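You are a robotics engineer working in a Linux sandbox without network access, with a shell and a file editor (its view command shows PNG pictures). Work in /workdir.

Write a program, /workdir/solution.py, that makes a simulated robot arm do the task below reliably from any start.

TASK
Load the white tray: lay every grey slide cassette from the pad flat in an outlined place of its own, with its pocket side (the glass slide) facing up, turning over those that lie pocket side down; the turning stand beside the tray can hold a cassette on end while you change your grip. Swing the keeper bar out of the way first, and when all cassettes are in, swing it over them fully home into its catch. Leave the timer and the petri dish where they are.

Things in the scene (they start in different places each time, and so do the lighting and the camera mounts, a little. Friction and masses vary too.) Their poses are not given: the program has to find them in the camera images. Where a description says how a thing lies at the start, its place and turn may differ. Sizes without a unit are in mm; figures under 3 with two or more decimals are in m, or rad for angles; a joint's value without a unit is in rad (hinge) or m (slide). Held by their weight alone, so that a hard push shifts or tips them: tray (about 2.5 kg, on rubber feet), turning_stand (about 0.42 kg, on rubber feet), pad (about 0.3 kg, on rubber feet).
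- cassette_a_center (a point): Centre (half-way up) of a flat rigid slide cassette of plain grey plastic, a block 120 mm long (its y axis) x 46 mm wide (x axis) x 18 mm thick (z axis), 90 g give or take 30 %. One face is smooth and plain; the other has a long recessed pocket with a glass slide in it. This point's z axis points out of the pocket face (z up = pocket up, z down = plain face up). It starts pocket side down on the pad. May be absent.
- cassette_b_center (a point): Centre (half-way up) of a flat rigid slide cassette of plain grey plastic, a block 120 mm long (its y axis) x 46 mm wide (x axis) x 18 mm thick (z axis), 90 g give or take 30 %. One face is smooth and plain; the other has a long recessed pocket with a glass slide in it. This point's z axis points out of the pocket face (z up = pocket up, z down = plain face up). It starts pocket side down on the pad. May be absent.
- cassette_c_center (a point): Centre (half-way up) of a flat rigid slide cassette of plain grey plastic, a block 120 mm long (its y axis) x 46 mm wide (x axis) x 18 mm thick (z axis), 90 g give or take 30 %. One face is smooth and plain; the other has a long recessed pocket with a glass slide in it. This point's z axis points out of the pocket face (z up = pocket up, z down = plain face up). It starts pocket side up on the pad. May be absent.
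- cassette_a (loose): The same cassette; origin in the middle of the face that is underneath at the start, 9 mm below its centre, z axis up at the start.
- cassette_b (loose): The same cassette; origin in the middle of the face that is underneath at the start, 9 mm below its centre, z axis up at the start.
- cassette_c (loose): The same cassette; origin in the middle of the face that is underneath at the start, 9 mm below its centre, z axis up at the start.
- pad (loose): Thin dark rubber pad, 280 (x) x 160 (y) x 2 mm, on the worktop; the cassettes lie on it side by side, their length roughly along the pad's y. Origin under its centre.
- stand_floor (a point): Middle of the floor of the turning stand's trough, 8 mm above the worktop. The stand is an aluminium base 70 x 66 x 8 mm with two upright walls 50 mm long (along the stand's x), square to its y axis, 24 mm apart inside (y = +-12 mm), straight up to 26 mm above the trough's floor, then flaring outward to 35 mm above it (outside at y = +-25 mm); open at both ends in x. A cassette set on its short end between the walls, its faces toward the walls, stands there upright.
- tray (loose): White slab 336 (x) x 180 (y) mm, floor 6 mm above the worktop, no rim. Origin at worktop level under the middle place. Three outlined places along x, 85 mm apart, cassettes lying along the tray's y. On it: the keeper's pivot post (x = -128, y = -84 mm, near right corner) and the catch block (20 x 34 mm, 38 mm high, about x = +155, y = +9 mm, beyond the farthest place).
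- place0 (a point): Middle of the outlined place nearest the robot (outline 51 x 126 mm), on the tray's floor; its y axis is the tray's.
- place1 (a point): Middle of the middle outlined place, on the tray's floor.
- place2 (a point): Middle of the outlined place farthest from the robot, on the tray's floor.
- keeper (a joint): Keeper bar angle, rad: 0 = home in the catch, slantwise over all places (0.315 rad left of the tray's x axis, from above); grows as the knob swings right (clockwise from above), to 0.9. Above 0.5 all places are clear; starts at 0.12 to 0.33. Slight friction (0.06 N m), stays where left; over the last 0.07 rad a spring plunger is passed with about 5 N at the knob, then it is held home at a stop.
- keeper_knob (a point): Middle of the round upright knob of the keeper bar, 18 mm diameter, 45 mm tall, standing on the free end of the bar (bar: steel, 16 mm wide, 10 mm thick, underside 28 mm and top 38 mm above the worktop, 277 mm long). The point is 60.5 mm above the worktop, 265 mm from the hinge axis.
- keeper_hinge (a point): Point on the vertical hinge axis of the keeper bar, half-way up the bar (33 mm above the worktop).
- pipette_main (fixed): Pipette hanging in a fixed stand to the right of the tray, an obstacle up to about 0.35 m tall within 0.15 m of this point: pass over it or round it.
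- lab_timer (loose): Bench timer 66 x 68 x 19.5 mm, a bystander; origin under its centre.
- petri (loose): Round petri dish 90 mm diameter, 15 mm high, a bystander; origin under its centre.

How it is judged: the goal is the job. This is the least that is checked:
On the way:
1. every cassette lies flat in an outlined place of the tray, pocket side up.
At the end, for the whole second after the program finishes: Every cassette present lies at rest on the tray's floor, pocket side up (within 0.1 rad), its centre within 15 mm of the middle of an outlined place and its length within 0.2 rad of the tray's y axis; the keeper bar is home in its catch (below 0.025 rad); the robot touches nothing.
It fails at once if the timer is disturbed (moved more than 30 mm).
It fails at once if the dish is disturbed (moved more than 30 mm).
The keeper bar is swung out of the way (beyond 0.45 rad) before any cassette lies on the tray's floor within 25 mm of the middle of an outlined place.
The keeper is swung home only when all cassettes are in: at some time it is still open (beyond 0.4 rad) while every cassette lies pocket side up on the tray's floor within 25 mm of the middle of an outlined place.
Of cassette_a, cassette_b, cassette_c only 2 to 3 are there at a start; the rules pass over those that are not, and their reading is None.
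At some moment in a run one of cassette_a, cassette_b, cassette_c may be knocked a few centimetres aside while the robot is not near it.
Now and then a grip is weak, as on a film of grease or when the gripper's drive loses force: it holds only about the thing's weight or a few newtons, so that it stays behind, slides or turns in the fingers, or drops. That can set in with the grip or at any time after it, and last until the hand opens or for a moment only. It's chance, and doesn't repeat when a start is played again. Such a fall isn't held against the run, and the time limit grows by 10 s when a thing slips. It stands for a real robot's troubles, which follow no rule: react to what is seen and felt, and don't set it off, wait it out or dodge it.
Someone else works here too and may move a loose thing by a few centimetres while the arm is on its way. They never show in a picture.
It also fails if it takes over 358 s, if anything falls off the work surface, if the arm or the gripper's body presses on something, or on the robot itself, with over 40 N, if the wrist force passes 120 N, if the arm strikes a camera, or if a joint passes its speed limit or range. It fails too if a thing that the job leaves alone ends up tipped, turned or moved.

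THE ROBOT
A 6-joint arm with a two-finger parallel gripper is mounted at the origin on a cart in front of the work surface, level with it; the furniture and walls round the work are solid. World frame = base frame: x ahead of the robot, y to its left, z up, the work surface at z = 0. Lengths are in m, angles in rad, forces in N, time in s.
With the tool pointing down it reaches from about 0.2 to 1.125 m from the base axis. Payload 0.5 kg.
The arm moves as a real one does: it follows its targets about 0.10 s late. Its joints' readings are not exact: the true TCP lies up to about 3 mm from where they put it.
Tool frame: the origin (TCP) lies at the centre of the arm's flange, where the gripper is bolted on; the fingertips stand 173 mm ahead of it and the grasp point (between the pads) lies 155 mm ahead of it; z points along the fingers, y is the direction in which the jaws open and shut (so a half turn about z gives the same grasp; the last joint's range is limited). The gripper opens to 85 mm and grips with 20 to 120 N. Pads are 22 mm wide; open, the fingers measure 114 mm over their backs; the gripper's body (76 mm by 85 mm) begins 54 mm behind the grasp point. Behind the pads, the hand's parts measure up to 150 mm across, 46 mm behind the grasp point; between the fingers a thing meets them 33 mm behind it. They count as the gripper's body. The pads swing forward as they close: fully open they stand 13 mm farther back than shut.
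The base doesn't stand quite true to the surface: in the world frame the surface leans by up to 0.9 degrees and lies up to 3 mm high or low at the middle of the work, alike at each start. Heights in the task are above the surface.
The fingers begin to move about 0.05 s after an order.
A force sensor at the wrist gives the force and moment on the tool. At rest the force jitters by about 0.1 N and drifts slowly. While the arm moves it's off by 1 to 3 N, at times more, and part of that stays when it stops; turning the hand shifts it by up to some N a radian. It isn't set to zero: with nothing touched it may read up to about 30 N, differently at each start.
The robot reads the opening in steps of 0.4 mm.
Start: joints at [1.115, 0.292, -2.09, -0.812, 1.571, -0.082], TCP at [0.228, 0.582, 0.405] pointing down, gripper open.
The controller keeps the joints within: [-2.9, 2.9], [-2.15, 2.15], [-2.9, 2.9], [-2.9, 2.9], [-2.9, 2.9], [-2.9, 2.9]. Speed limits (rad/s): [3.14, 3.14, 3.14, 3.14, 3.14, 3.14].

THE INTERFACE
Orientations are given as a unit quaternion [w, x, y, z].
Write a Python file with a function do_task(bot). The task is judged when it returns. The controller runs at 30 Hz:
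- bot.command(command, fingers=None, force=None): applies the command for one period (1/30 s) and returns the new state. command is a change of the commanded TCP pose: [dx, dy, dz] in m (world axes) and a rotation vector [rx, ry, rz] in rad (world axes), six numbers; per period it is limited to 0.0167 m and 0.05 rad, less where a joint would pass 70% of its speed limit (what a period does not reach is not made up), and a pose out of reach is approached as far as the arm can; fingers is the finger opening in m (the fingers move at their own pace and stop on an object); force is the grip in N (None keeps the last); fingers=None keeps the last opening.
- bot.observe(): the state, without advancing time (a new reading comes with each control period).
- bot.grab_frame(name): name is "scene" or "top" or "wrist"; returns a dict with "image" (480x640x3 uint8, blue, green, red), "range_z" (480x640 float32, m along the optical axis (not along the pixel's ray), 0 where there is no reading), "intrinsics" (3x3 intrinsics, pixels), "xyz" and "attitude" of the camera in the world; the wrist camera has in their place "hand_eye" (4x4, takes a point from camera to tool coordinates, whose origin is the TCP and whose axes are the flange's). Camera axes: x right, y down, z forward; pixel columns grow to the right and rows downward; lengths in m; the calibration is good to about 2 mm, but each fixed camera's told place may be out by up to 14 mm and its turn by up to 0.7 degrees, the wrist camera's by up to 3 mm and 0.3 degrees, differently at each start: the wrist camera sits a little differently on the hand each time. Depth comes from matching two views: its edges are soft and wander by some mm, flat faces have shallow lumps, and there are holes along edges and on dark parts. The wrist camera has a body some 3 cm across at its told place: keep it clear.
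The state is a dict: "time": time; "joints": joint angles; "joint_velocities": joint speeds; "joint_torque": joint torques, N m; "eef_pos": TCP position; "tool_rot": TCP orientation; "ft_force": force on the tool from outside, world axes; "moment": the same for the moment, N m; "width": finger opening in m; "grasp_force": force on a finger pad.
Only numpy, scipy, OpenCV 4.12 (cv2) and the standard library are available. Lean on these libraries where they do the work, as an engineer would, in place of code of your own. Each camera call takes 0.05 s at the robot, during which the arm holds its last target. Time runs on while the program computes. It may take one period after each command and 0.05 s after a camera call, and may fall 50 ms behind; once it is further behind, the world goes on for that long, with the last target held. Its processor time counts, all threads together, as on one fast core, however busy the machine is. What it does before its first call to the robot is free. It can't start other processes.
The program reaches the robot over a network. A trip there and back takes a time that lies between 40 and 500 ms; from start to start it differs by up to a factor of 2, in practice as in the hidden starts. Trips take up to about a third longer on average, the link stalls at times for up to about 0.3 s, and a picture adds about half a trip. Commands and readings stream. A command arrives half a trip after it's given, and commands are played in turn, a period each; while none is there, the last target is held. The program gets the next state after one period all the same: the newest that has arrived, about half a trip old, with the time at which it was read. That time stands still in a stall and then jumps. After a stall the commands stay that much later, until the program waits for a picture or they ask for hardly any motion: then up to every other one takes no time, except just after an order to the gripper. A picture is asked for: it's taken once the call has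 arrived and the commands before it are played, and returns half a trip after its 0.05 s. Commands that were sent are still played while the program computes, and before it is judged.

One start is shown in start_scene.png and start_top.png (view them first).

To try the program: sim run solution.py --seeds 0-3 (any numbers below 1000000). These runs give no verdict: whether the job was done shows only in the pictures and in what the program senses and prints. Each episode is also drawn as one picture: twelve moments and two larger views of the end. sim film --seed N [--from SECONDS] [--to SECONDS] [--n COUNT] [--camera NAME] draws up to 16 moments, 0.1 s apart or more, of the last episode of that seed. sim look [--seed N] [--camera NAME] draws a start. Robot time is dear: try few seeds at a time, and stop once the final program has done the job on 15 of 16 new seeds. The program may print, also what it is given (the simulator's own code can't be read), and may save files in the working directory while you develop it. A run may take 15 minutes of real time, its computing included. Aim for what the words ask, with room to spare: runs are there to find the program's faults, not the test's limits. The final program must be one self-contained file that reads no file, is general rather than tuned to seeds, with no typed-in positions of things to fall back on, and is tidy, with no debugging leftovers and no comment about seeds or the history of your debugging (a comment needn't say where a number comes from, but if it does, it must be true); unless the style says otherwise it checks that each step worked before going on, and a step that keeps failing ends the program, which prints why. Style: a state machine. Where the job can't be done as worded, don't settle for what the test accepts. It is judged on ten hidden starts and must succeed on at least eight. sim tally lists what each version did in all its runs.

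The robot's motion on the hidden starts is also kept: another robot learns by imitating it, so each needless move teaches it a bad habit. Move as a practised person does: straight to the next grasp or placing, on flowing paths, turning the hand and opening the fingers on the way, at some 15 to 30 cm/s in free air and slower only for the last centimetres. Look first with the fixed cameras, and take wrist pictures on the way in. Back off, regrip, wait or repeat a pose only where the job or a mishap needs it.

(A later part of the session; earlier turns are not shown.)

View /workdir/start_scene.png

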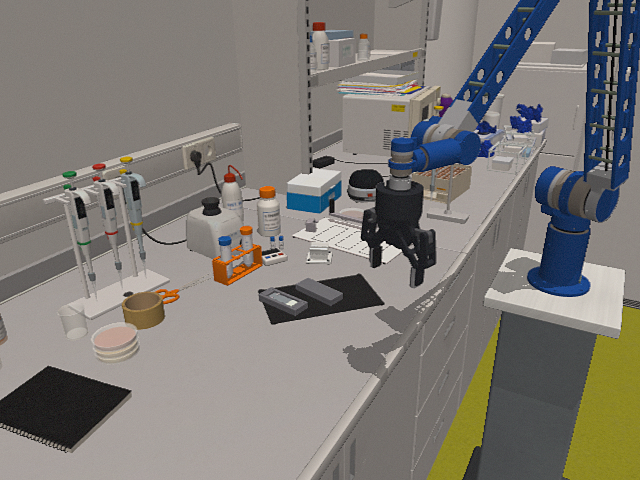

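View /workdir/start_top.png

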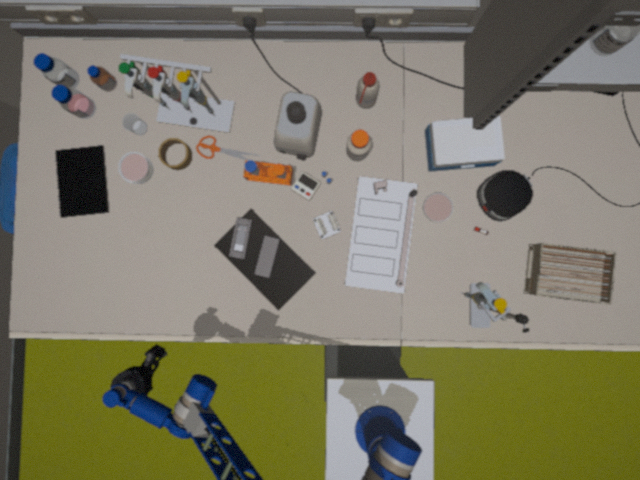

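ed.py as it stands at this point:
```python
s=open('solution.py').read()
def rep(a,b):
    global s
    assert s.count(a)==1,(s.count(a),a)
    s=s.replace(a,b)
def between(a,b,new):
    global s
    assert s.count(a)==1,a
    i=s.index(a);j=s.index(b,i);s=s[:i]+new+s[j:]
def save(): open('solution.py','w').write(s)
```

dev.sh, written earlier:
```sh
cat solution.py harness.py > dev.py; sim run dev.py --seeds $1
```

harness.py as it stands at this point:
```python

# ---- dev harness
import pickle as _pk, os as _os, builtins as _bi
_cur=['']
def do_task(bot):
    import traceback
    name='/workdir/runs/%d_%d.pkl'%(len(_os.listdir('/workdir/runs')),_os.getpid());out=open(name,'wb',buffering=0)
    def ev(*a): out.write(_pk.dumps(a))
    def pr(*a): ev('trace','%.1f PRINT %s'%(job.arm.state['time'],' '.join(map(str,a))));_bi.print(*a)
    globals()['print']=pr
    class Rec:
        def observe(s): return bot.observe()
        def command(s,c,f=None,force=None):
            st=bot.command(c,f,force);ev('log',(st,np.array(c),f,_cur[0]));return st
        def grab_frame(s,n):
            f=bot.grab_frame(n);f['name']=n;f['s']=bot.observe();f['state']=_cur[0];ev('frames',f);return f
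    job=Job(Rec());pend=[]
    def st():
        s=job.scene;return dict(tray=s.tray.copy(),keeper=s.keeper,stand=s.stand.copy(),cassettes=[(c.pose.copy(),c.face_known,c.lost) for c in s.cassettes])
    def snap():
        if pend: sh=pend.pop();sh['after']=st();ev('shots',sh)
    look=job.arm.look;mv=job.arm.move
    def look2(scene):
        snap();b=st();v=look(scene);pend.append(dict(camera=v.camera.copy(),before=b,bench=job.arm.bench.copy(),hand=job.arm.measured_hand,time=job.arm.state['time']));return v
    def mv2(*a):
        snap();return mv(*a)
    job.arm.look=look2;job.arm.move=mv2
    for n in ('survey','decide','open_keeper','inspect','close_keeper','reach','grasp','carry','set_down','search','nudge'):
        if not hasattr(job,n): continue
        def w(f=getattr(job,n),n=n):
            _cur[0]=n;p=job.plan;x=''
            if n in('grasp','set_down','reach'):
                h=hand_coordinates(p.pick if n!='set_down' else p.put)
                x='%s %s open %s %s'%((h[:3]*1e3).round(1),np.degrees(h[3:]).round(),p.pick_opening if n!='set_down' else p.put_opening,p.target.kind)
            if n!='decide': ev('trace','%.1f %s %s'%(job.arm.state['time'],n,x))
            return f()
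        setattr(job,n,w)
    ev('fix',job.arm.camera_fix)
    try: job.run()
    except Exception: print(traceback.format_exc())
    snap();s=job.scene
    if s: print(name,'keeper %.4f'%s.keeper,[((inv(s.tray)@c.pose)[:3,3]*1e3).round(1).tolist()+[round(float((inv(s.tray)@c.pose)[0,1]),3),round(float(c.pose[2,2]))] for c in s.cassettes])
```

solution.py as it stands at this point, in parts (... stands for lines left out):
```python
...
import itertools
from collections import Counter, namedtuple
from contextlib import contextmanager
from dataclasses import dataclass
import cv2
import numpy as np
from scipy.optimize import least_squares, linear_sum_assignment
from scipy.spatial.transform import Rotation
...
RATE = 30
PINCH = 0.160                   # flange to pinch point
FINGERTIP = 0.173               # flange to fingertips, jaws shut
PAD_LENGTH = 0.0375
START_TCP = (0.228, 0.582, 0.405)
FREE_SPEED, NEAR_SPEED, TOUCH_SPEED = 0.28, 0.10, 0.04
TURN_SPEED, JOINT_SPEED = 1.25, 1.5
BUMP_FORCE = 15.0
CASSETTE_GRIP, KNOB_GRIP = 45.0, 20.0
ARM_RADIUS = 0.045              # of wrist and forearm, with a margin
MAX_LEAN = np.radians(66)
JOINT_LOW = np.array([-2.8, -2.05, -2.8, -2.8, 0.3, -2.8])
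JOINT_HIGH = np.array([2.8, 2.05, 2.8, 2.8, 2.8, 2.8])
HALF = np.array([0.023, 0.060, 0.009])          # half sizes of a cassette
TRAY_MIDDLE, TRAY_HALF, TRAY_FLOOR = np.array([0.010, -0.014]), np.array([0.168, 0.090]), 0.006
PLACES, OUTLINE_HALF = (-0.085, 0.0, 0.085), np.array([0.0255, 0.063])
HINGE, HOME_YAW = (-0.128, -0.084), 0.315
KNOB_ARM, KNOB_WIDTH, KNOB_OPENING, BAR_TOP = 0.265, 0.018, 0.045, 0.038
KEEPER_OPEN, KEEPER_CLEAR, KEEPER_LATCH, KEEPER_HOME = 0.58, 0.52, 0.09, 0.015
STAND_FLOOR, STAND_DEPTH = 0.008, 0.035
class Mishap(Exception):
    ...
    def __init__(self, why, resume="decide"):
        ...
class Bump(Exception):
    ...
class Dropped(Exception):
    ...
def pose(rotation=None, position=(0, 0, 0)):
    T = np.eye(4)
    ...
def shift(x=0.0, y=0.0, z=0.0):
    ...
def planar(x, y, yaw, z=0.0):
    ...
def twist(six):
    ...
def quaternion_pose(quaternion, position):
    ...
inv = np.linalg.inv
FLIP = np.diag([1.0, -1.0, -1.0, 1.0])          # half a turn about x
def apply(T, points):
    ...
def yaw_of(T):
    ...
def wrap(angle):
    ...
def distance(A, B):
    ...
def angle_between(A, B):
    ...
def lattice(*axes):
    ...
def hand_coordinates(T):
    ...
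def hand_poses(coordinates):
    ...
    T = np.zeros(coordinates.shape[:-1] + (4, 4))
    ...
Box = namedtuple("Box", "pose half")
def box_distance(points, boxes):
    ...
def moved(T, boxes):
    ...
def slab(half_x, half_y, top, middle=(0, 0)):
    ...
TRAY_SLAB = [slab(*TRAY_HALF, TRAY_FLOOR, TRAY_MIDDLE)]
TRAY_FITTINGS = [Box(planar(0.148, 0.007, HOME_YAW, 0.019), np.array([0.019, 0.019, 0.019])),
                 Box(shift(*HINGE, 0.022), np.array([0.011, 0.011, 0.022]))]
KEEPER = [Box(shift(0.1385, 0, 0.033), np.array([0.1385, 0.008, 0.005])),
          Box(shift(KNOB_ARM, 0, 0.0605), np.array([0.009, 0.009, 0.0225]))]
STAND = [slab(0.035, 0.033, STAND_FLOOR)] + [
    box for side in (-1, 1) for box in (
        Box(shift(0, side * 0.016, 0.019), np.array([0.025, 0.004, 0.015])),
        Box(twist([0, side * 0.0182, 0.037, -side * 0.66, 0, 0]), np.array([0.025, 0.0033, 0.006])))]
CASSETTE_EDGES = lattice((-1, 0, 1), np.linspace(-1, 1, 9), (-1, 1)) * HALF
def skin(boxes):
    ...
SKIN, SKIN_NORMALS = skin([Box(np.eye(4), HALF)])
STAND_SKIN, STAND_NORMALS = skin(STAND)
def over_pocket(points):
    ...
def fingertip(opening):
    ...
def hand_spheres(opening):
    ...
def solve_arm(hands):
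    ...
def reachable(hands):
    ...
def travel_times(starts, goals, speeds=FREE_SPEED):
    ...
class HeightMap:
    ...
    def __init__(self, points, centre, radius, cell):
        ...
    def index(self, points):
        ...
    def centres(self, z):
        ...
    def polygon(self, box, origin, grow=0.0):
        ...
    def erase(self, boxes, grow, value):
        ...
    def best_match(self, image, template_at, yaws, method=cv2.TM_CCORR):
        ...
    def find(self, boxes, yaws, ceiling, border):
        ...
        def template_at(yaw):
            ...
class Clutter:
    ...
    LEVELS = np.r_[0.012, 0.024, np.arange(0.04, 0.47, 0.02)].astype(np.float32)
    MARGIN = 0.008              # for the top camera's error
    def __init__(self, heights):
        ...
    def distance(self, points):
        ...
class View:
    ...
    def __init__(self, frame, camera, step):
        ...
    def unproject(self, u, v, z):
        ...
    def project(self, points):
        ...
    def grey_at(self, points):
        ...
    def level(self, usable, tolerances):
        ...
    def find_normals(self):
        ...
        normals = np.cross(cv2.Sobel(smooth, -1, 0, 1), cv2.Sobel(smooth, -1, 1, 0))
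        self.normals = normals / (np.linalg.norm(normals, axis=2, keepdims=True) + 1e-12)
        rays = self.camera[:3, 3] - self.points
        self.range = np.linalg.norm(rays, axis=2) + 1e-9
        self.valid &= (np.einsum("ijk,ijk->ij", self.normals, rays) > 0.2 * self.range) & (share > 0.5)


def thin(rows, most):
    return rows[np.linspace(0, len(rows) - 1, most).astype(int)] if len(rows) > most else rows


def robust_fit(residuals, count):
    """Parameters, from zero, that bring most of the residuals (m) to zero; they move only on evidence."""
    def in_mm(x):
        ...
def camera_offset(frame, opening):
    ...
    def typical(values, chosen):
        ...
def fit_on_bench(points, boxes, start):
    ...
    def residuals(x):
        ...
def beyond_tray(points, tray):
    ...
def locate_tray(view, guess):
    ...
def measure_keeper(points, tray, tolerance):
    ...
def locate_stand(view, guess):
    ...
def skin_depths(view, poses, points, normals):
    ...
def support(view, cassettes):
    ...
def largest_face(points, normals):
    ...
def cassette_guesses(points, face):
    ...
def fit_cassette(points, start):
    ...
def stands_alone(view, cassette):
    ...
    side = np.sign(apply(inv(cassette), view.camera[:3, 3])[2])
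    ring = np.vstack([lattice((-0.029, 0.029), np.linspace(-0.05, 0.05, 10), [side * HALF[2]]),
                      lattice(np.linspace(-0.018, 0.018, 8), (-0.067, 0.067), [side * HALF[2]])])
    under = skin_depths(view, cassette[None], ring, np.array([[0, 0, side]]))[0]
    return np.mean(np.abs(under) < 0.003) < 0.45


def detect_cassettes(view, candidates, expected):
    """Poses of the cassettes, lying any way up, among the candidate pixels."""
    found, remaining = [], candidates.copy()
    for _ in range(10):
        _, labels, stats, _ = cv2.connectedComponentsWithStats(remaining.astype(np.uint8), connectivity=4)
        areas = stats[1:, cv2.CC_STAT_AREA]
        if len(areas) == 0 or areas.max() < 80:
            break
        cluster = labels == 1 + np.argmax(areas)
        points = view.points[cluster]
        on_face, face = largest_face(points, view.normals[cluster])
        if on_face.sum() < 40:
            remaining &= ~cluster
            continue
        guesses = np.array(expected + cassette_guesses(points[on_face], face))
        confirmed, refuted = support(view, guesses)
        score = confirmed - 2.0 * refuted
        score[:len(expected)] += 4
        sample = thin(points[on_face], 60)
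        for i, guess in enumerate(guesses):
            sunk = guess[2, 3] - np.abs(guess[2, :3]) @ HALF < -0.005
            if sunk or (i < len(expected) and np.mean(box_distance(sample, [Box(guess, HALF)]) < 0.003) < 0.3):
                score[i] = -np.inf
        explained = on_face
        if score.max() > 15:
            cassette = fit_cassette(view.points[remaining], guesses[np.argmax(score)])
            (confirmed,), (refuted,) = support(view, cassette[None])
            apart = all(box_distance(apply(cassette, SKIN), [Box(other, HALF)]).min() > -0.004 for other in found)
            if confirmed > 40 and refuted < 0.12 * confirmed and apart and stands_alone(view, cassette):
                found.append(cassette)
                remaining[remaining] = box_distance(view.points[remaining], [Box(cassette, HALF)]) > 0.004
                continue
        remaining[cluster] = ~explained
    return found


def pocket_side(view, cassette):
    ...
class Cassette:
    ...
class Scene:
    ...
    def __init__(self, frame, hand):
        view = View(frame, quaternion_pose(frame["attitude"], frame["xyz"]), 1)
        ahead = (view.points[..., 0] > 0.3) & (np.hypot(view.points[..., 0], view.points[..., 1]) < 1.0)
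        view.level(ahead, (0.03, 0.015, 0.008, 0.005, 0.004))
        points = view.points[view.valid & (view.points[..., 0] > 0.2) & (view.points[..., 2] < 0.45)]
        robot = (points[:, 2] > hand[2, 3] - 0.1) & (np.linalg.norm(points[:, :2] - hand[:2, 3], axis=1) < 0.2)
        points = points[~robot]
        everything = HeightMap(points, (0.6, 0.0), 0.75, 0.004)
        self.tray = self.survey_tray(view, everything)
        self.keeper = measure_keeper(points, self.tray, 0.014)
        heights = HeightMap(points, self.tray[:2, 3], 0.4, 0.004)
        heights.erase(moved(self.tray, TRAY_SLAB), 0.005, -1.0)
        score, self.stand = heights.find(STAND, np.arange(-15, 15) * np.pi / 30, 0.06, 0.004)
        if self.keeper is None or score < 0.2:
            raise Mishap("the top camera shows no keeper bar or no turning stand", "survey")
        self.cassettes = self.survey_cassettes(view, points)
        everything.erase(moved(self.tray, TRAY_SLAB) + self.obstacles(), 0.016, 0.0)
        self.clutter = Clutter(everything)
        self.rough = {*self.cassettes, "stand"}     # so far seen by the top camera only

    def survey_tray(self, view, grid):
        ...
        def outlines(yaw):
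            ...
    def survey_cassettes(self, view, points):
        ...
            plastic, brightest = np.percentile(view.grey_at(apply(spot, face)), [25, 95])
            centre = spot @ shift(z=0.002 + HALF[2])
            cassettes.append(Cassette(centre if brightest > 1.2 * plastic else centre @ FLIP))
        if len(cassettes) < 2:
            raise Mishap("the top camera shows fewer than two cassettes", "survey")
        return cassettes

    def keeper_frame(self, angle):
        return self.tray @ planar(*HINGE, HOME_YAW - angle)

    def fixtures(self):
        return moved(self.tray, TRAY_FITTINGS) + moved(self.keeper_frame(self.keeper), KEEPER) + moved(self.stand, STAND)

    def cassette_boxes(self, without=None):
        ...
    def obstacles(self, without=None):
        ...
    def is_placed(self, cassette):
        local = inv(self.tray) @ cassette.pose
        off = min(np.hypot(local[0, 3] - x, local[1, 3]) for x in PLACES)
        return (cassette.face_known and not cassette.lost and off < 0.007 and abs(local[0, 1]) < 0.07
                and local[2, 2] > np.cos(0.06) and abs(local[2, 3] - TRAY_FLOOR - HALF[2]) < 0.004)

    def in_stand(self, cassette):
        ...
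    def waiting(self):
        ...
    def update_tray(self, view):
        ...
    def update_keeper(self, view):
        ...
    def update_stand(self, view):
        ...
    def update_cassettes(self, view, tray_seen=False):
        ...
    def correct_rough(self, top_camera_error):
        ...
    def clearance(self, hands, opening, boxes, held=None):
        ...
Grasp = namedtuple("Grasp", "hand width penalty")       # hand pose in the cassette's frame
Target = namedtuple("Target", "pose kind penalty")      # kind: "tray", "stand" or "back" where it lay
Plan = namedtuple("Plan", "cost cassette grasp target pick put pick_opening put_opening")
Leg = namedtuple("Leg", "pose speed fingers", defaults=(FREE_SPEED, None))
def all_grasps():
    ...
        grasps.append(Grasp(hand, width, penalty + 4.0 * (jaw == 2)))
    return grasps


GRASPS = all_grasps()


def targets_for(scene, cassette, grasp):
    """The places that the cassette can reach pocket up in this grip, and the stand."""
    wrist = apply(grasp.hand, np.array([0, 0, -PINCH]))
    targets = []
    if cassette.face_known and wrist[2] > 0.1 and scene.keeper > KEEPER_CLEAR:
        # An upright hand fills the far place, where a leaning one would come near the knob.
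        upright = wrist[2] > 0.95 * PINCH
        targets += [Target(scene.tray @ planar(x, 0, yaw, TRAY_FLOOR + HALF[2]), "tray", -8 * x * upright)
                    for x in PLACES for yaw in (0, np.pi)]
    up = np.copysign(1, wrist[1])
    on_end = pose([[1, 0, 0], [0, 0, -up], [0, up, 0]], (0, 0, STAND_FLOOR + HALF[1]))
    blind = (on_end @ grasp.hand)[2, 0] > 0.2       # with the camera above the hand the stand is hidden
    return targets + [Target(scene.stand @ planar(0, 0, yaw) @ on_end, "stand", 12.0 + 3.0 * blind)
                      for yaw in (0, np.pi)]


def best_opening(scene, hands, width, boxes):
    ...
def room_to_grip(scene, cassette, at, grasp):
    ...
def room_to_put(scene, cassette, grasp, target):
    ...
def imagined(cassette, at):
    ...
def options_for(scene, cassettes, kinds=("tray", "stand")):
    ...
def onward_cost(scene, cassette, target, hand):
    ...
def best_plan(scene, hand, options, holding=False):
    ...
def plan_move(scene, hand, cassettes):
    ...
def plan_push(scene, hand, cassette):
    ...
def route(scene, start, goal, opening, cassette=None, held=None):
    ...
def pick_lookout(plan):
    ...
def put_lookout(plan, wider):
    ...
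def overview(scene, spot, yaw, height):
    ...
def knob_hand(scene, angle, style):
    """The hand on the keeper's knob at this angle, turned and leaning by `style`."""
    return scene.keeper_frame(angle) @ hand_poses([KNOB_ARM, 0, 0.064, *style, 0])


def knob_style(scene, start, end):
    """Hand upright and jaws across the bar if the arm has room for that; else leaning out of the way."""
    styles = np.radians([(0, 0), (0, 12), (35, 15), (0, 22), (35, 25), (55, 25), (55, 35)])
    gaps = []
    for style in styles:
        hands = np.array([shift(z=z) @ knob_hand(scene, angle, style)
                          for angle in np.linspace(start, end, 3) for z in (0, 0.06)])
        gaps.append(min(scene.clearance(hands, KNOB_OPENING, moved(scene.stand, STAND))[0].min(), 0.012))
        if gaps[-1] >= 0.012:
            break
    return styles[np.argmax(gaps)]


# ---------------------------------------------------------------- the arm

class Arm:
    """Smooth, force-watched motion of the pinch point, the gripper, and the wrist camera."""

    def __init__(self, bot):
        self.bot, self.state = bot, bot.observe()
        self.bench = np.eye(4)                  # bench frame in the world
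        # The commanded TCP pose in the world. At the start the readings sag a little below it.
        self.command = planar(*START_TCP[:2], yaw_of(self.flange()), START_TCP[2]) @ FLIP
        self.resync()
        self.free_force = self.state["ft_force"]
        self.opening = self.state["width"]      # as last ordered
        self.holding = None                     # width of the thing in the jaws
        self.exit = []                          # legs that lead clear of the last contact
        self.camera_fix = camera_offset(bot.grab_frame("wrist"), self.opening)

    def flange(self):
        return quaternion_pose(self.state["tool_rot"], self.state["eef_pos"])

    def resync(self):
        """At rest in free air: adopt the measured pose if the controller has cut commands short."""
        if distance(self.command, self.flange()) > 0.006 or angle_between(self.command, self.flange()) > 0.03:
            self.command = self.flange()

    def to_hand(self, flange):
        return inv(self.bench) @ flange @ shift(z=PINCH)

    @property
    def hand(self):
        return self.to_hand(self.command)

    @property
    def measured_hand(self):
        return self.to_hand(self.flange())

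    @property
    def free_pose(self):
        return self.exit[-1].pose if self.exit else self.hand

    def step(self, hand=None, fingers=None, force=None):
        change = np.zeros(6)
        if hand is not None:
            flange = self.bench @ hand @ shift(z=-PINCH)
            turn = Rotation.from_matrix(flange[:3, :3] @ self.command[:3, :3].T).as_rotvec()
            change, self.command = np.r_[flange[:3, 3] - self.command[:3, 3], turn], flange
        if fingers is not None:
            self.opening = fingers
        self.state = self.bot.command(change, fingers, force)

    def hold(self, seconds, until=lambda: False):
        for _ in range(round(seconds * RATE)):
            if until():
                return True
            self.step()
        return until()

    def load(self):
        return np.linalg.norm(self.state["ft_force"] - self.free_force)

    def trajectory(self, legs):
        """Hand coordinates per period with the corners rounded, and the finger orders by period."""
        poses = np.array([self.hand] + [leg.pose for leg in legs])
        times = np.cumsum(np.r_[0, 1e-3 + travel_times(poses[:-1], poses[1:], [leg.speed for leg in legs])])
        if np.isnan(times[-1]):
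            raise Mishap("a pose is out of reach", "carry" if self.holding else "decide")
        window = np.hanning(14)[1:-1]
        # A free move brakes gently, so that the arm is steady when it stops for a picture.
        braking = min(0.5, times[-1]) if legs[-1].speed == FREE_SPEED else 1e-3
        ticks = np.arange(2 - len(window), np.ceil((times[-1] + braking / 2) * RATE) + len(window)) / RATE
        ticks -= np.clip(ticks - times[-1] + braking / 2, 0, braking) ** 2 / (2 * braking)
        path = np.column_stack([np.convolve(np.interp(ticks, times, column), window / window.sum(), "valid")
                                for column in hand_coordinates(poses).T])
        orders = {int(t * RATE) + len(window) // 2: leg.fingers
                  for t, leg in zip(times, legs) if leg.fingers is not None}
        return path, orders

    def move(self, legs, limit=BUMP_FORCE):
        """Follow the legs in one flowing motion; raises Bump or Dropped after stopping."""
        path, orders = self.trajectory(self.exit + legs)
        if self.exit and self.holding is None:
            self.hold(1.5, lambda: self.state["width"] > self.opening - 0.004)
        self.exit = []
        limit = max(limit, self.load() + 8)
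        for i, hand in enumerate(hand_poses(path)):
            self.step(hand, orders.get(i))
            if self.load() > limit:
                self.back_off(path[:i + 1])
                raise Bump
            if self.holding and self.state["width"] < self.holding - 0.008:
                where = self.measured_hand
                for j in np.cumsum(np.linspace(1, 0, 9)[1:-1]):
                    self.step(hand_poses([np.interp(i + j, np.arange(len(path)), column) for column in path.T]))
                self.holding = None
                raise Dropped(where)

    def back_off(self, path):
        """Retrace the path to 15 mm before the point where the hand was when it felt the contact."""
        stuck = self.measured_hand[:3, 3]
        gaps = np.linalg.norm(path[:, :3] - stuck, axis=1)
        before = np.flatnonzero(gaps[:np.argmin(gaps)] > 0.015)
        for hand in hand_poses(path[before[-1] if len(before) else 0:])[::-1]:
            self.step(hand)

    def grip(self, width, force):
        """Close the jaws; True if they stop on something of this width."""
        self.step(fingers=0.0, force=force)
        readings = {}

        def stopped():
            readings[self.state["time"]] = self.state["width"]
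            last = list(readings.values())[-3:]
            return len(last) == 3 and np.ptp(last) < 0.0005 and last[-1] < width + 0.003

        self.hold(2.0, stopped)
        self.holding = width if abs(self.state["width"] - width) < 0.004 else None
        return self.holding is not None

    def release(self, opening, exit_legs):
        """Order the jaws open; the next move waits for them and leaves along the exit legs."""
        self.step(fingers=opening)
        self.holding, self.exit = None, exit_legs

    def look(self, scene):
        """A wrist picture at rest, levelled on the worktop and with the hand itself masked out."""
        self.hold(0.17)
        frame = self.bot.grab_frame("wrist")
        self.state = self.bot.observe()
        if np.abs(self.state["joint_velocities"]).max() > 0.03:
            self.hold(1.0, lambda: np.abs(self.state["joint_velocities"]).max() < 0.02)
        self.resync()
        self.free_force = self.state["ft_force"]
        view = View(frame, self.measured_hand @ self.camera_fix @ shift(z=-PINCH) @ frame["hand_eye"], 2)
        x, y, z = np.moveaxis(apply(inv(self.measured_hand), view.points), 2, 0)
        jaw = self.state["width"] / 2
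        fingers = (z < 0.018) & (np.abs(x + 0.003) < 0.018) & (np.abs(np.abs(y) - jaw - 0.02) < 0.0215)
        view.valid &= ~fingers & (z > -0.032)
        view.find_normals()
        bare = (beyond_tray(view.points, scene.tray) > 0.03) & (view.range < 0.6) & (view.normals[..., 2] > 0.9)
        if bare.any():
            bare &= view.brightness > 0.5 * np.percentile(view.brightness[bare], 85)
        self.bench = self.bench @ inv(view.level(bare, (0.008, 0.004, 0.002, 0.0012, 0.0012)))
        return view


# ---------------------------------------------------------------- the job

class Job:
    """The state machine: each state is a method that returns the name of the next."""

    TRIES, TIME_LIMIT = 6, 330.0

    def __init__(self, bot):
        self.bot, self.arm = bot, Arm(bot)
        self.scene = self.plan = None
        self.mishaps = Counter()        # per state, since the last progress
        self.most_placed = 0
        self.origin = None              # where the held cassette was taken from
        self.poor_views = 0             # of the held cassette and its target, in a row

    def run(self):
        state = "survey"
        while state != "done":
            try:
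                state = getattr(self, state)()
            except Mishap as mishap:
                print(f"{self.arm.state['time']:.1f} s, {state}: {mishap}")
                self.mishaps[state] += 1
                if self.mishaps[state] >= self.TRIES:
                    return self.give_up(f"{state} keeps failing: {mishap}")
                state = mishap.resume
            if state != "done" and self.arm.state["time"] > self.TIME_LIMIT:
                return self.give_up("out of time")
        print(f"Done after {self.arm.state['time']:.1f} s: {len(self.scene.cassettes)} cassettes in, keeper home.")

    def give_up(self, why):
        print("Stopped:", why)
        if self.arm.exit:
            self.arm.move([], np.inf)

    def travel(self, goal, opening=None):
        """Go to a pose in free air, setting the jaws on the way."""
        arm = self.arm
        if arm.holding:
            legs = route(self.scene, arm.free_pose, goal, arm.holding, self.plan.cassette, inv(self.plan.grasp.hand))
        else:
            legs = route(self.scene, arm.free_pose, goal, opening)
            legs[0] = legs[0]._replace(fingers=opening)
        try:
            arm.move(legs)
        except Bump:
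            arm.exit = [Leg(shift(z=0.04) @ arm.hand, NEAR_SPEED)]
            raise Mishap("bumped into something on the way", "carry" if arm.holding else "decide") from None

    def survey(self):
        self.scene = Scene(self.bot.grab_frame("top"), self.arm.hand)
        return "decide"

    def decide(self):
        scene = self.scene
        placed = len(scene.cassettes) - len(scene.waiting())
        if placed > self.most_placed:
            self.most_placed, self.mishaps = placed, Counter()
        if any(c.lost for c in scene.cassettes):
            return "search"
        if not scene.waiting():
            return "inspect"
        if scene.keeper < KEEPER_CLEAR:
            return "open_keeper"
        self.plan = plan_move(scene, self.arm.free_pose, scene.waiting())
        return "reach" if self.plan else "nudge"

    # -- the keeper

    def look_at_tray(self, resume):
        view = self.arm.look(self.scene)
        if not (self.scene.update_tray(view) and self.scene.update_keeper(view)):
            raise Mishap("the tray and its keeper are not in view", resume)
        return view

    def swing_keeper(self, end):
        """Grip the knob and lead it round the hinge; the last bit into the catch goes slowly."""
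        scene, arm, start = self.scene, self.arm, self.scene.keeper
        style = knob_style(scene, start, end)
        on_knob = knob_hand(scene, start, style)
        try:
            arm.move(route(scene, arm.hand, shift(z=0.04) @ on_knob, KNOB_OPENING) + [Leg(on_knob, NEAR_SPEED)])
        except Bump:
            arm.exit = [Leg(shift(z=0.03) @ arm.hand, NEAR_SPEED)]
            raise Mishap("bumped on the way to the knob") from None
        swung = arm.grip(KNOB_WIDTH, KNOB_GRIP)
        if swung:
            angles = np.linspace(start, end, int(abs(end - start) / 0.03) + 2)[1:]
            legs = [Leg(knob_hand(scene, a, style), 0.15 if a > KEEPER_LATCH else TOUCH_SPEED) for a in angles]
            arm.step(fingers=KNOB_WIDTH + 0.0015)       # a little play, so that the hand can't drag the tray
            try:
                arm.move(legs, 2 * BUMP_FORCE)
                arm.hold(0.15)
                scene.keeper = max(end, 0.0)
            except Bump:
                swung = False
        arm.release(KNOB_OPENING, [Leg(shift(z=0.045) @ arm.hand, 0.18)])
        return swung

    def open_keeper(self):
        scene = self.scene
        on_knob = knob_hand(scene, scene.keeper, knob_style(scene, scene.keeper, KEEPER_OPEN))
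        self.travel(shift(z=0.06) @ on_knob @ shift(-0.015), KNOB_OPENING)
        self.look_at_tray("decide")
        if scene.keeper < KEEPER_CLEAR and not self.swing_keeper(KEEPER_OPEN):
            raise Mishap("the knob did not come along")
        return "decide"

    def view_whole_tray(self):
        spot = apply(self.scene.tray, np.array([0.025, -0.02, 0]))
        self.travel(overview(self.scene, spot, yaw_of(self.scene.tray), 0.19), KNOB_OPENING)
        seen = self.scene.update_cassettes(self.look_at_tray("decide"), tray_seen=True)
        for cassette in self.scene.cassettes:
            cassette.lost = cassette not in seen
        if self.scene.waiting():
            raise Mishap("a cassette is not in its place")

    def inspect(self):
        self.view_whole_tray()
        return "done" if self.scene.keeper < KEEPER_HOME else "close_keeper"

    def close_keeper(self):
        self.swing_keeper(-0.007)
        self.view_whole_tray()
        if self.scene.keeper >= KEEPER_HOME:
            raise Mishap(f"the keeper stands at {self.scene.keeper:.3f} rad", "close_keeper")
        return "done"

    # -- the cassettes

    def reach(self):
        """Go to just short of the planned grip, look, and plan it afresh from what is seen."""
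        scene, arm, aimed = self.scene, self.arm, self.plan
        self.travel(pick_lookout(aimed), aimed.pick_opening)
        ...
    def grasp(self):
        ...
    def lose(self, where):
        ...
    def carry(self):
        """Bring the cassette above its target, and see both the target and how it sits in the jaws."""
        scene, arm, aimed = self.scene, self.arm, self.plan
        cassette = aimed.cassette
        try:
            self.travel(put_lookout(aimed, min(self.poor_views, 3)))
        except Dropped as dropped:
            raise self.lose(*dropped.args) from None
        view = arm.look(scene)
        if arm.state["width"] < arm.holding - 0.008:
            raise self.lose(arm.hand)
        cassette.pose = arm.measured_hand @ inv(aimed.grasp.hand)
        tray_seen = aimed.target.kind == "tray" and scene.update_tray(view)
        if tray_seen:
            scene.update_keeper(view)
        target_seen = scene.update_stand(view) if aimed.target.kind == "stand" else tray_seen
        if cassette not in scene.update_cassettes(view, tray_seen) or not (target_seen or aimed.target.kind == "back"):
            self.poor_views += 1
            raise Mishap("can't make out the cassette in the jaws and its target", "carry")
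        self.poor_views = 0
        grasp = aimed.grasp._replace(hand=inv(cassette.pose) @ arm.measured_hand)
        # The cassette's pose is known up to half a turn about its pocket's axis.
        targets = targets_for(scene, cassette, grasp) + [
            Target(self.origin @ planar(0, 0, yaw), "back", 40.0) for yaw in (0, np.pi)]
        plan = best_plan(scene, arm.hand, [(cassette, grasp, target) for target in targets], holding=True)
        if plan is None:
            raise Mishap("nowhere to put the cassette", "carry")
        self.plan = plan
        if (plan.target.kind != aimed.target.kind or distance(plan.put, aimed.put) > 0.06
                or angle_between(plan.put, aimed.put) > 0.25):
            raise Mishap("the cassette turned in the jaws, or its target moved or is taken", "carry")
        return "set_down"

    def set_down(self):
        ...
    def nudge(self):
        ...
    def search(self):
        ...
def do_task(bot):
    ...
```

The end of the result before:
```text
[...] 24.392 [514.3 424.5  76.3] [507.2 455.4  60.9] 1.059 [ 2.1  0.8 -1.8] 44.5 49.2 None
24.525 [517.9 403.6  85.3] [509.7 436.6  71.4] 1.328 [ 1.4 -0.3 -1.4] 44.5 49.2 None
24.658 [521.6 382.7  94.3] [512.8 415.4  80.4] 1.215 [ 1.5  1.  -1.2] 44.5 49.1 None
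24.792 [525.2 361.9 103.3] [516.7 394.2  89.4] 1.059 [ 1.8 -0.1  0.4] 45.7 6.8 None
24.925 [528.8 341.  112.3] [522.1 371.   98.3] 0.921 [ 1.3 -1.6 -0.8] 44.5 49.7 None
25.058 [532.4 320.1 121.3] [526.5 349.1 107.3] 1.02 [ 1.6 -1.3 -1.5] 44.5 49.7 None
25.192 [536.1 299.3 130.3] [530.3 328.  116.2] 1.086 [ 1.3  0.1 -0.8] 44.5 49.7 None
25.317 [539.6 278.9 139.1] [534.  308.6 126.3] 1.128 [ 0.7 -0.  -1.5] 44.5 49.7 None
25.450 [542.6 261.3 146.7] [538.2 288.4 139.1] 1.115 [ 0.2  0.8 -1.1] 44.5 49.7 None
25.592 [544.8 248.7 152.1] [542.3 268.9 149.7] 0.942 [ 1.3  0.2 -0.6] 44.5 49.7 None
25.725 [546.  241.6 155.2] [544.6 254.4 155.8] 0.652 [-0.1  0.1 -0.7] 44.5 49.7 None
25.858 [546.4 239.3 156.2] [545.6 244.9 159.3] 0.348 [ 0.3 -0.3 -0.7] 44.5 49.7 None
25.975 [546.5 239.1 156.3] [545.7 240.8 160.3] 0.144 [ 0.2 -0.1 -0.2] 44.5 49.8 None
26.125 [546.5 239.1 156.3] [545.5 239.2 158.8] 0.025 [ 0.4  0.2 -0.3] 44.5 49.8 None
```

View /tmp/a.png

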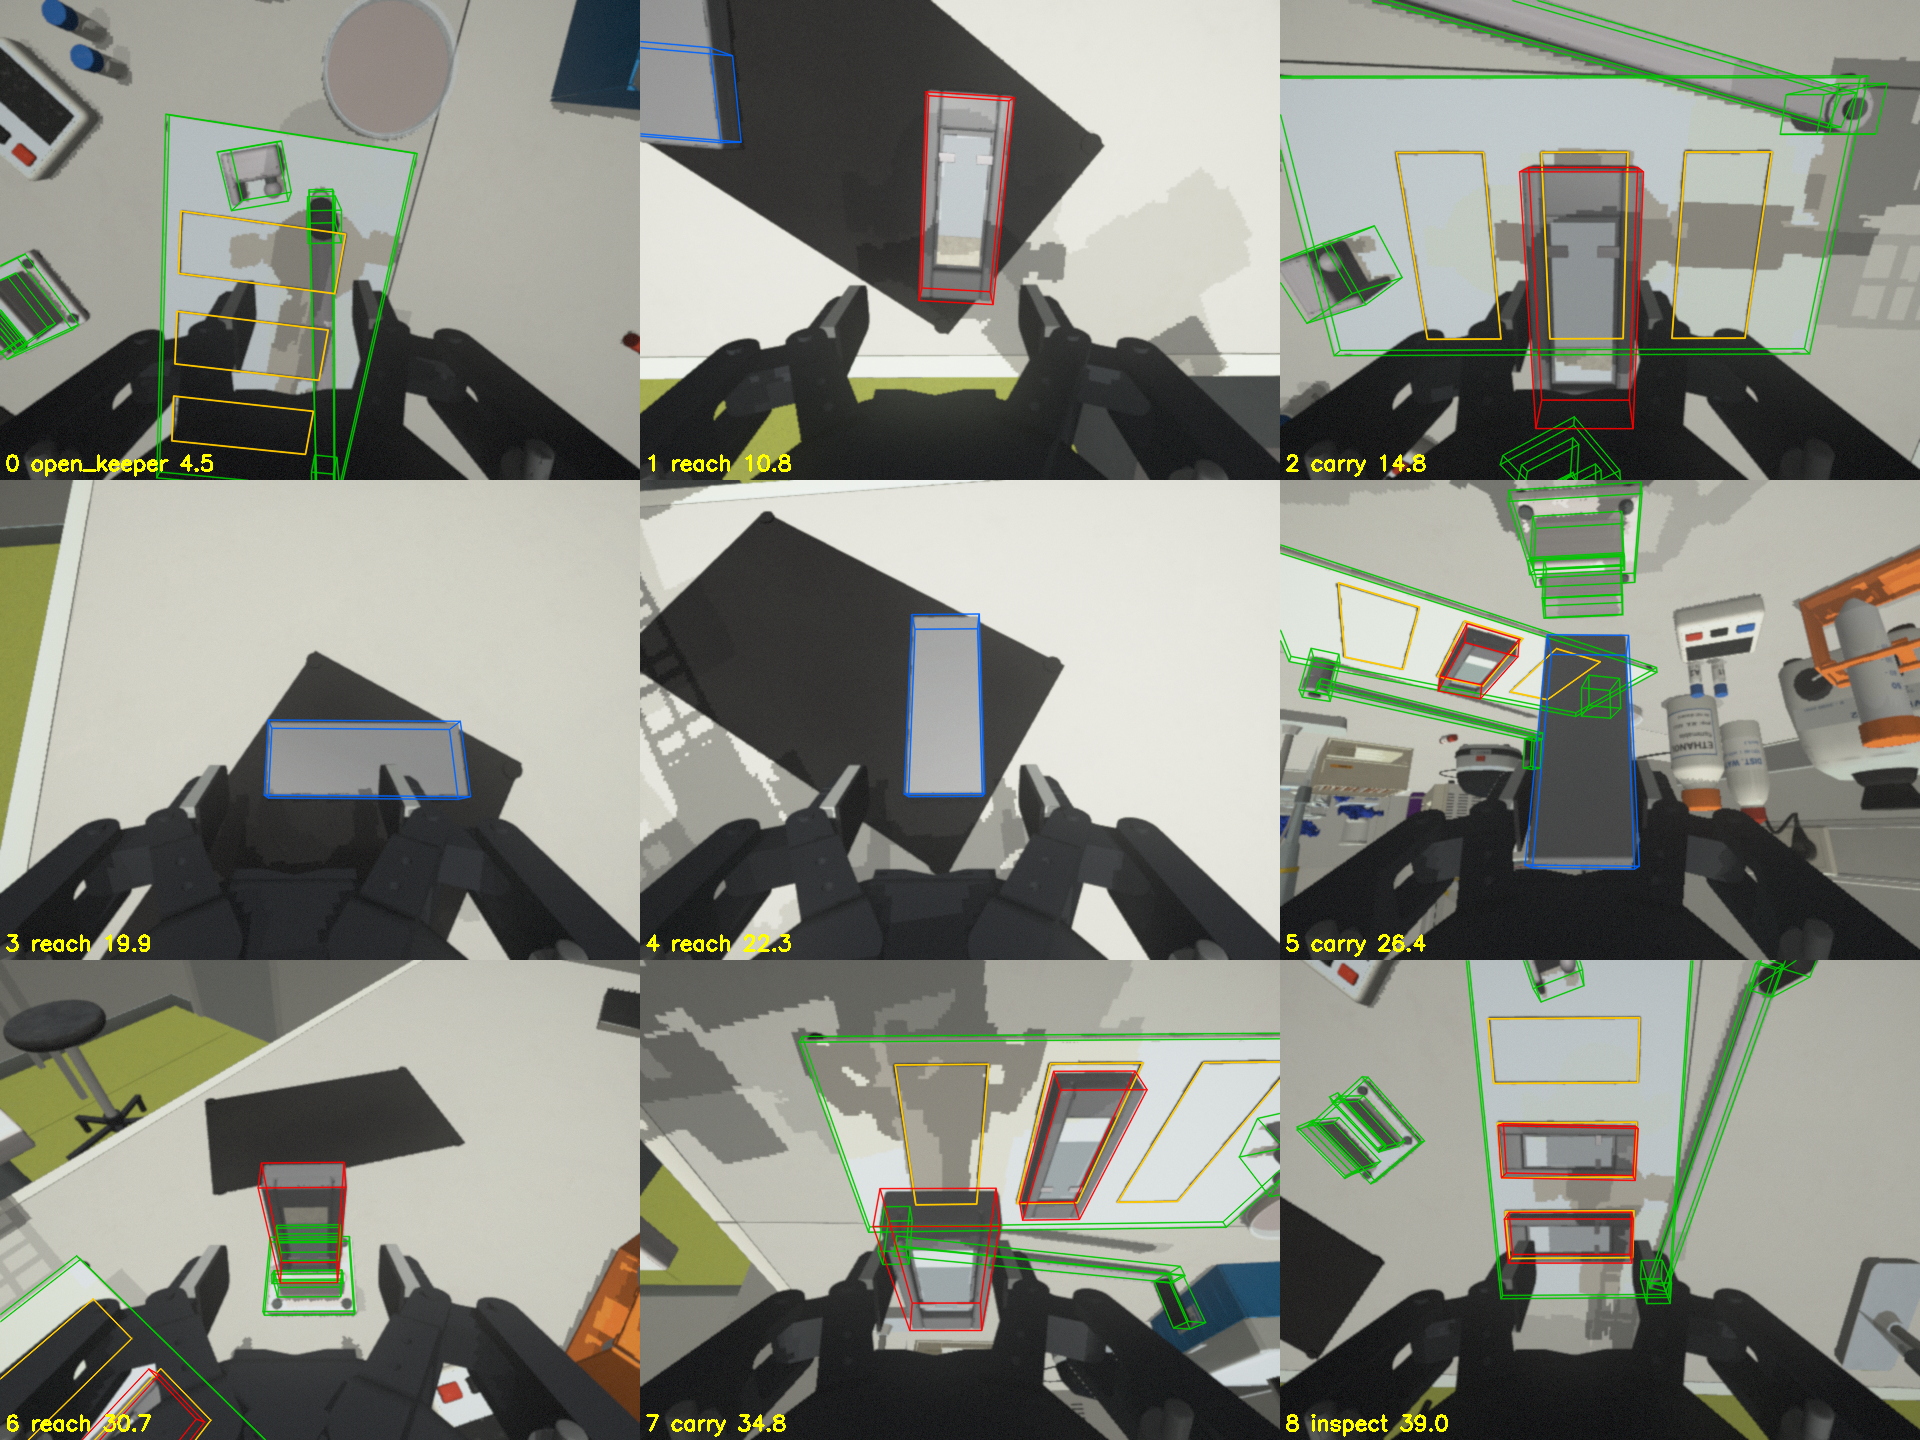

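```bash
cd /workdir; python3 - <<'E'
from ed import *
rep("""            if confirmed > 40 and refuted < 0.12 * confirmed and apart and stands_alone(view, cassette):
                found.append(cassette)
""","""            if confirmed > 40 and refuted < 0.12 * confirmed and apart and stands_alone(view, cassette):
                if enough_in_view(view, cassette):
                    found.append(cassette)
""")
rep("def detect_cassettes(",'''def enough_in_view(view, cassette):
    """False for a mere corner of a cassette, which leaves open which way it lies."""
    confirmed = np.abs(skin_depths(view, cassette[None], SKIN, SKIN_NORMALS)[0]) < 0.005
    rays = apply(inv(cassette), view.camera[:3, 3]) - SKIN
    facing = np.sum(rays * SKIN_NORMALS, 1) > 0.2 * np.linalg.norm(rays, axis=1)
    return np.ptp(SKIN[confirmed, 1]) > 0.06 or confirmed.sum() > 0.6 * facing.sum()


def detect_cassettes(''')
rep("""        view = View(frame, quaternion_pose(frame["attitude"], frame["xyz"]), 1)
        ahead = (view.points[..., 0] > 0.3) & (np.hypot(view.points[..., 0], view.points[..., 1]) < 1.0)
        view.level(ahead, (0.03, 0.015, 0.008, 0.005, 0.004))
""","""        view = top_view(frame)
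""")
rep("def thin(rows",'''def top_view(frame):
    view = View(frame, quaternion_pose(frame["attitude"], frame["xyz"]), 1)
    x, y = view.points[..., 0], view.points[..., 1]
    view.level((x > 0.3) & (np.hypot(x, y) < 1.0), (0.03, 0.015, 0.008, 0.005, 0.004))
    return view


def thin(rows''')
rep("    def keeper_frame(self",'''    def cassettes_unmoved(self, frame):
        """True if the top camera shows the loaded cassettes as they were left, but for its own error."""
        view = top_view(frame)
        points = view.points[view.valid & (view.points[..., 2] < 0.06)] - (0, 0, TRAY_FLOOR)
        points = points[beyond_tray(points, self.tray) < 0.1]
        offsets = []
        for cassette in self.cassettes:
            yaw = yaw_of(cassette.pose)
            heights = HeightMap(points, cassette.pose[:2, 3], 0.124, 0.004)
            score, spot = heights.find([slab(*HALF[:2], 2 * HALF[2])], yaw + np.array([0, -0.25, 0.25]), 0.03, 0.008)
            if score < 0.4 or abs(wrap(yaw_of(spot) - yaw)) > 0.1:
                return False
            offsets.append((spot - cassette.pose)[:2, 3])
        return np.ptp(offsets, axis=0).max() < 0.011

    def keeper_frame(self''')
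rep("off < 0.007 and","off < 0.008 and")
rep('''    """The hand on the keeper's knob at this angle, turned and leaning by `style`."""
    return scene.keeper_frame(angle) @ hand_poses([KNOB_ARM, 0, 0.064, *style, 0])''','''    """The hand on the keeper's knob at this angle, turned and leaning by `style`.

    It slides down the knob towards the catch: that presses the tray on to its feet while the
    plunger is passed, where a hand that rose would lighten the tray and shove it along.
    """
    return scene.keeper_frame(angle) @ hand_poses([KNOB_ARM, 0, np.interp(angle, (0, 0.2), (0.060, 0.075)), *style, 0])''')
rep("""shift(z=0.04) @ on_knob, KNOB_OPENING) + [Leg(on_knob, NEAR_SPEED)])""","""shift(z=0.035) @ on_knob, KNOB_OPENING) + [Leg(on_knob, NEAR_SPEED)])""")
between("    def open_keeper(self):","    # -- the cassettes",'''    def look_at_knob(self, end):
        scene = self.scene
        on_knob = knob_hand(scene, scene.keeper, knob_style(scene, scene.keeper, end))
        self.travel(shift(z=0.055) @ on_knob @ shift(-0.015), KNOB_OPENING)
        self.look_at_tray()

    def open_keeper(self):
        self.look_at_knob(KEEPER_OPEN)
        if self.scene.keeper < KEEPER_CLEAR and not self.swing_keeper(KEEPER_OPEN):
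            raise Mishap("the knob did not come along")
        return "decide"

    def check_load(self):
        """On the way to the knob, make sure that no cassette has been moved since it was laid down."""
        self.look_at_knob(0.0)
        return "close_keeper" if self.scene.cassettes_unmoved(self.bot.grab_frame("top")) else "inspect"

    def close_keeper(self):
        self.swing_keeper(-0.007)       # aimed just past the stop, to take up the play in the jaws
        return "inspect"

    def inspect(self):
        """Back away above the tray and look at all of it."""
        scene = self.scene
        middle = apply(scene.tray, np.array([0.02, -0.02, 0]))
        self.travel(overview(scene, middle, yaw_of(scene.tray), 0.19), KNOB_OPENING)
        seen = scene.update_cassettes(self.look_at_tray(), tray_seen=True)
        for cassette in scene.cassettes:
            cassette.lost = cassette not in seen
        if scene.waiting():
            raise Mishap("a cassette is not in its place")
        if scene.keeper >= KEEPER_HOME:
            raise Mishap(f"the keeper is not home but at {scene.keeper:.3f} rad", "close_keeper")
        return "done"

''')
between("    def look_at_tray(self, resume):","    def swing_keeper",'''    def look_at_tray(self):
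        """A wrist picture that shows tray and keeper; taken from higher up if the first one doesn't."""
        scene, arm = self.scene, self.arm
        for retry in (False, True):
            if retry:
                self.travel(overview(scene, scene.tray[:3, 3], yaw_of(scene.tray), 0.25), KNOB_OPENING)
            view = arm.look(scene)
            if scene.update_tray(view) and scene.update_keeper(view):
                return view
        raise Mishap("the tray and its keeper are not in view")

''')
rep("""        if not scene.waiting():
            return "inspect\"""","""        if not scene.waiting():
            return "check_load\"""")
rep("""        grasp = aimed.grasp._replace(hand=inv(cassette.pose) @ arm.measured_hand)
""","""        grasp = aimed.grasp._replace(hand=inv(squared_in_jaws(inv(arm.measured_hand) @ cassette.pose)))
""")
rep("def targets_for(",'''def squared_in_jaws(held):
    """A cassette's measured pose in the hand, made square to the pads and centred between them."""
    across = held[:3, np.argmax(np.abs(held[1, :3]))]
    turn = np.cross(across, (0, np.sign(across[1]), 0))
    if np.linalg.norm(turn) > 0.1:
        return held
    held = twist(np.r_[0, 0, 0, turn]) @ held
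    return shift(y=-held[1, 3]) @ held


def targets_for(''')
save()
E
sed -i "s/'search','nudge'/'search','nudge','check_load'/" harness.py; sh dev.sh 6-9
```

```text
seed 6: ran (57.32 s, 1.82 s of it while the program computed)
  peaks (forces smoothed over 0.04 s; joint_speed as a share of its limit): {'wrist_N': 11.48, 'joint_speed': 0.48}; upsets: ['cassette_a knocked at 36.4 s']
  printed:
    39.4 s, inspect: a cassette is not in its place
    Done after 55.9 s: 2 cassettes in, keeper home.
    /workdir/runs/9_1871.pkl keeper 0.0094 [[3.2, -1.9, 15.1, -0.004, 1], [92.5, 0.4, 15.1, -0.017, 1]]
seed 7: ran (76.47 s, 3.05 s of it while the program computed)
  peaks (forces smoothed over 0.04 s; joint_speed as a share of its limit): {'wrist_N': 68.67, 'joint_speed': 0.44}; upsets: ['cassette_a knocked at 46.2 s']
  printed:
    48.9 s, inspect: a cassette is not in its place
    52.7 s, nudge: a cassette was hemmed in and had to be pushed
    55.4 s, reach: no room for the fingers at this cassette
    57.0 s, nudge: the cassettes lie otherwise than thought
    61.9 s, grasp: the fingers bumped on the way in
    64.5 s, grasp: the fingers bumped on the way in
    67.1 s, grasp: the fingers bumped on the way in
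    69.7 s, grasp: the fingers bumped on the way in
    72.3 s, grasp: the fingers bumped on the way in
    75.0 s, grasp: the fingers bumped on the way in
    Stopped: grasp keeps failing: the fingers bumped on the way in
    /workdir/runs/11_1872.pkl keeper 0.5624 [[-138.6, 1.7, 15.2, 0.0, 1], [-165.3, -229.5, 11.3, -0.997, -1]]
seed 8: ran (50.29 s, 1.58 s of it while the program computed)
  peaks (forces smoothed over 0.04 s; joint_speed as a share of its limit): {'wrist_N': 12.08, 'joint_speed': 0.48}; upsets: ['tray was moved 16 mm at 3.5 s', 'cassette_c knocked at 17.6 s']
  printed:
    Done after 48.9 s: 2 cassettes in, keeper home.
    /workdir/runs/10_1875.pkl keeper 0.0040 [[0.8, -0.6, 14.9, -0.002, 1], [-84.6, 0.6, 15.2, 0.005, 1]]
seed 9: ran (96.4 s, 2.74 s of it while the program computed)
  peaks (forces smoothed over 0.04 s; joint_speed as a share of its limit): {'wrist_N': 10.22, 'joint_speed': 0.5}; upsets: ['tray was moved 22 mm at 3.4 s', 'cassette_c knocked at 43.2 s']
  printed:
    24.3 s, carry: can't make out the cassette in the jaws and its target
    48.6 s, reach: the cassette is not where it was
    56.2 s, reach: the cassette needs another grip
    63.4 s, carry: the cassette slipped out of the jaws
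    Done after 94.9 s: 3 cassettes in, keeper home.
    /workdir/runs/12_1874.pkl keeper 0.0050 [[-81.3, 0.6, 15.2, 0.004, 1], [5.5, -3.0, 14.8, -0.022, 1], [90.2, -0.2, 15.3, 0.016, 1]]
seed 6 drawn, picture: /workdir/pics/film_21_6.png
seed 7 drawn, picture: /workdir/pics/film_21_7.png
seed 8 drawn, picture: /workdir/pics/film_21_8.png
seed 9 drawn, picture: /workdir/pics/film_21_9.png
4 run
```

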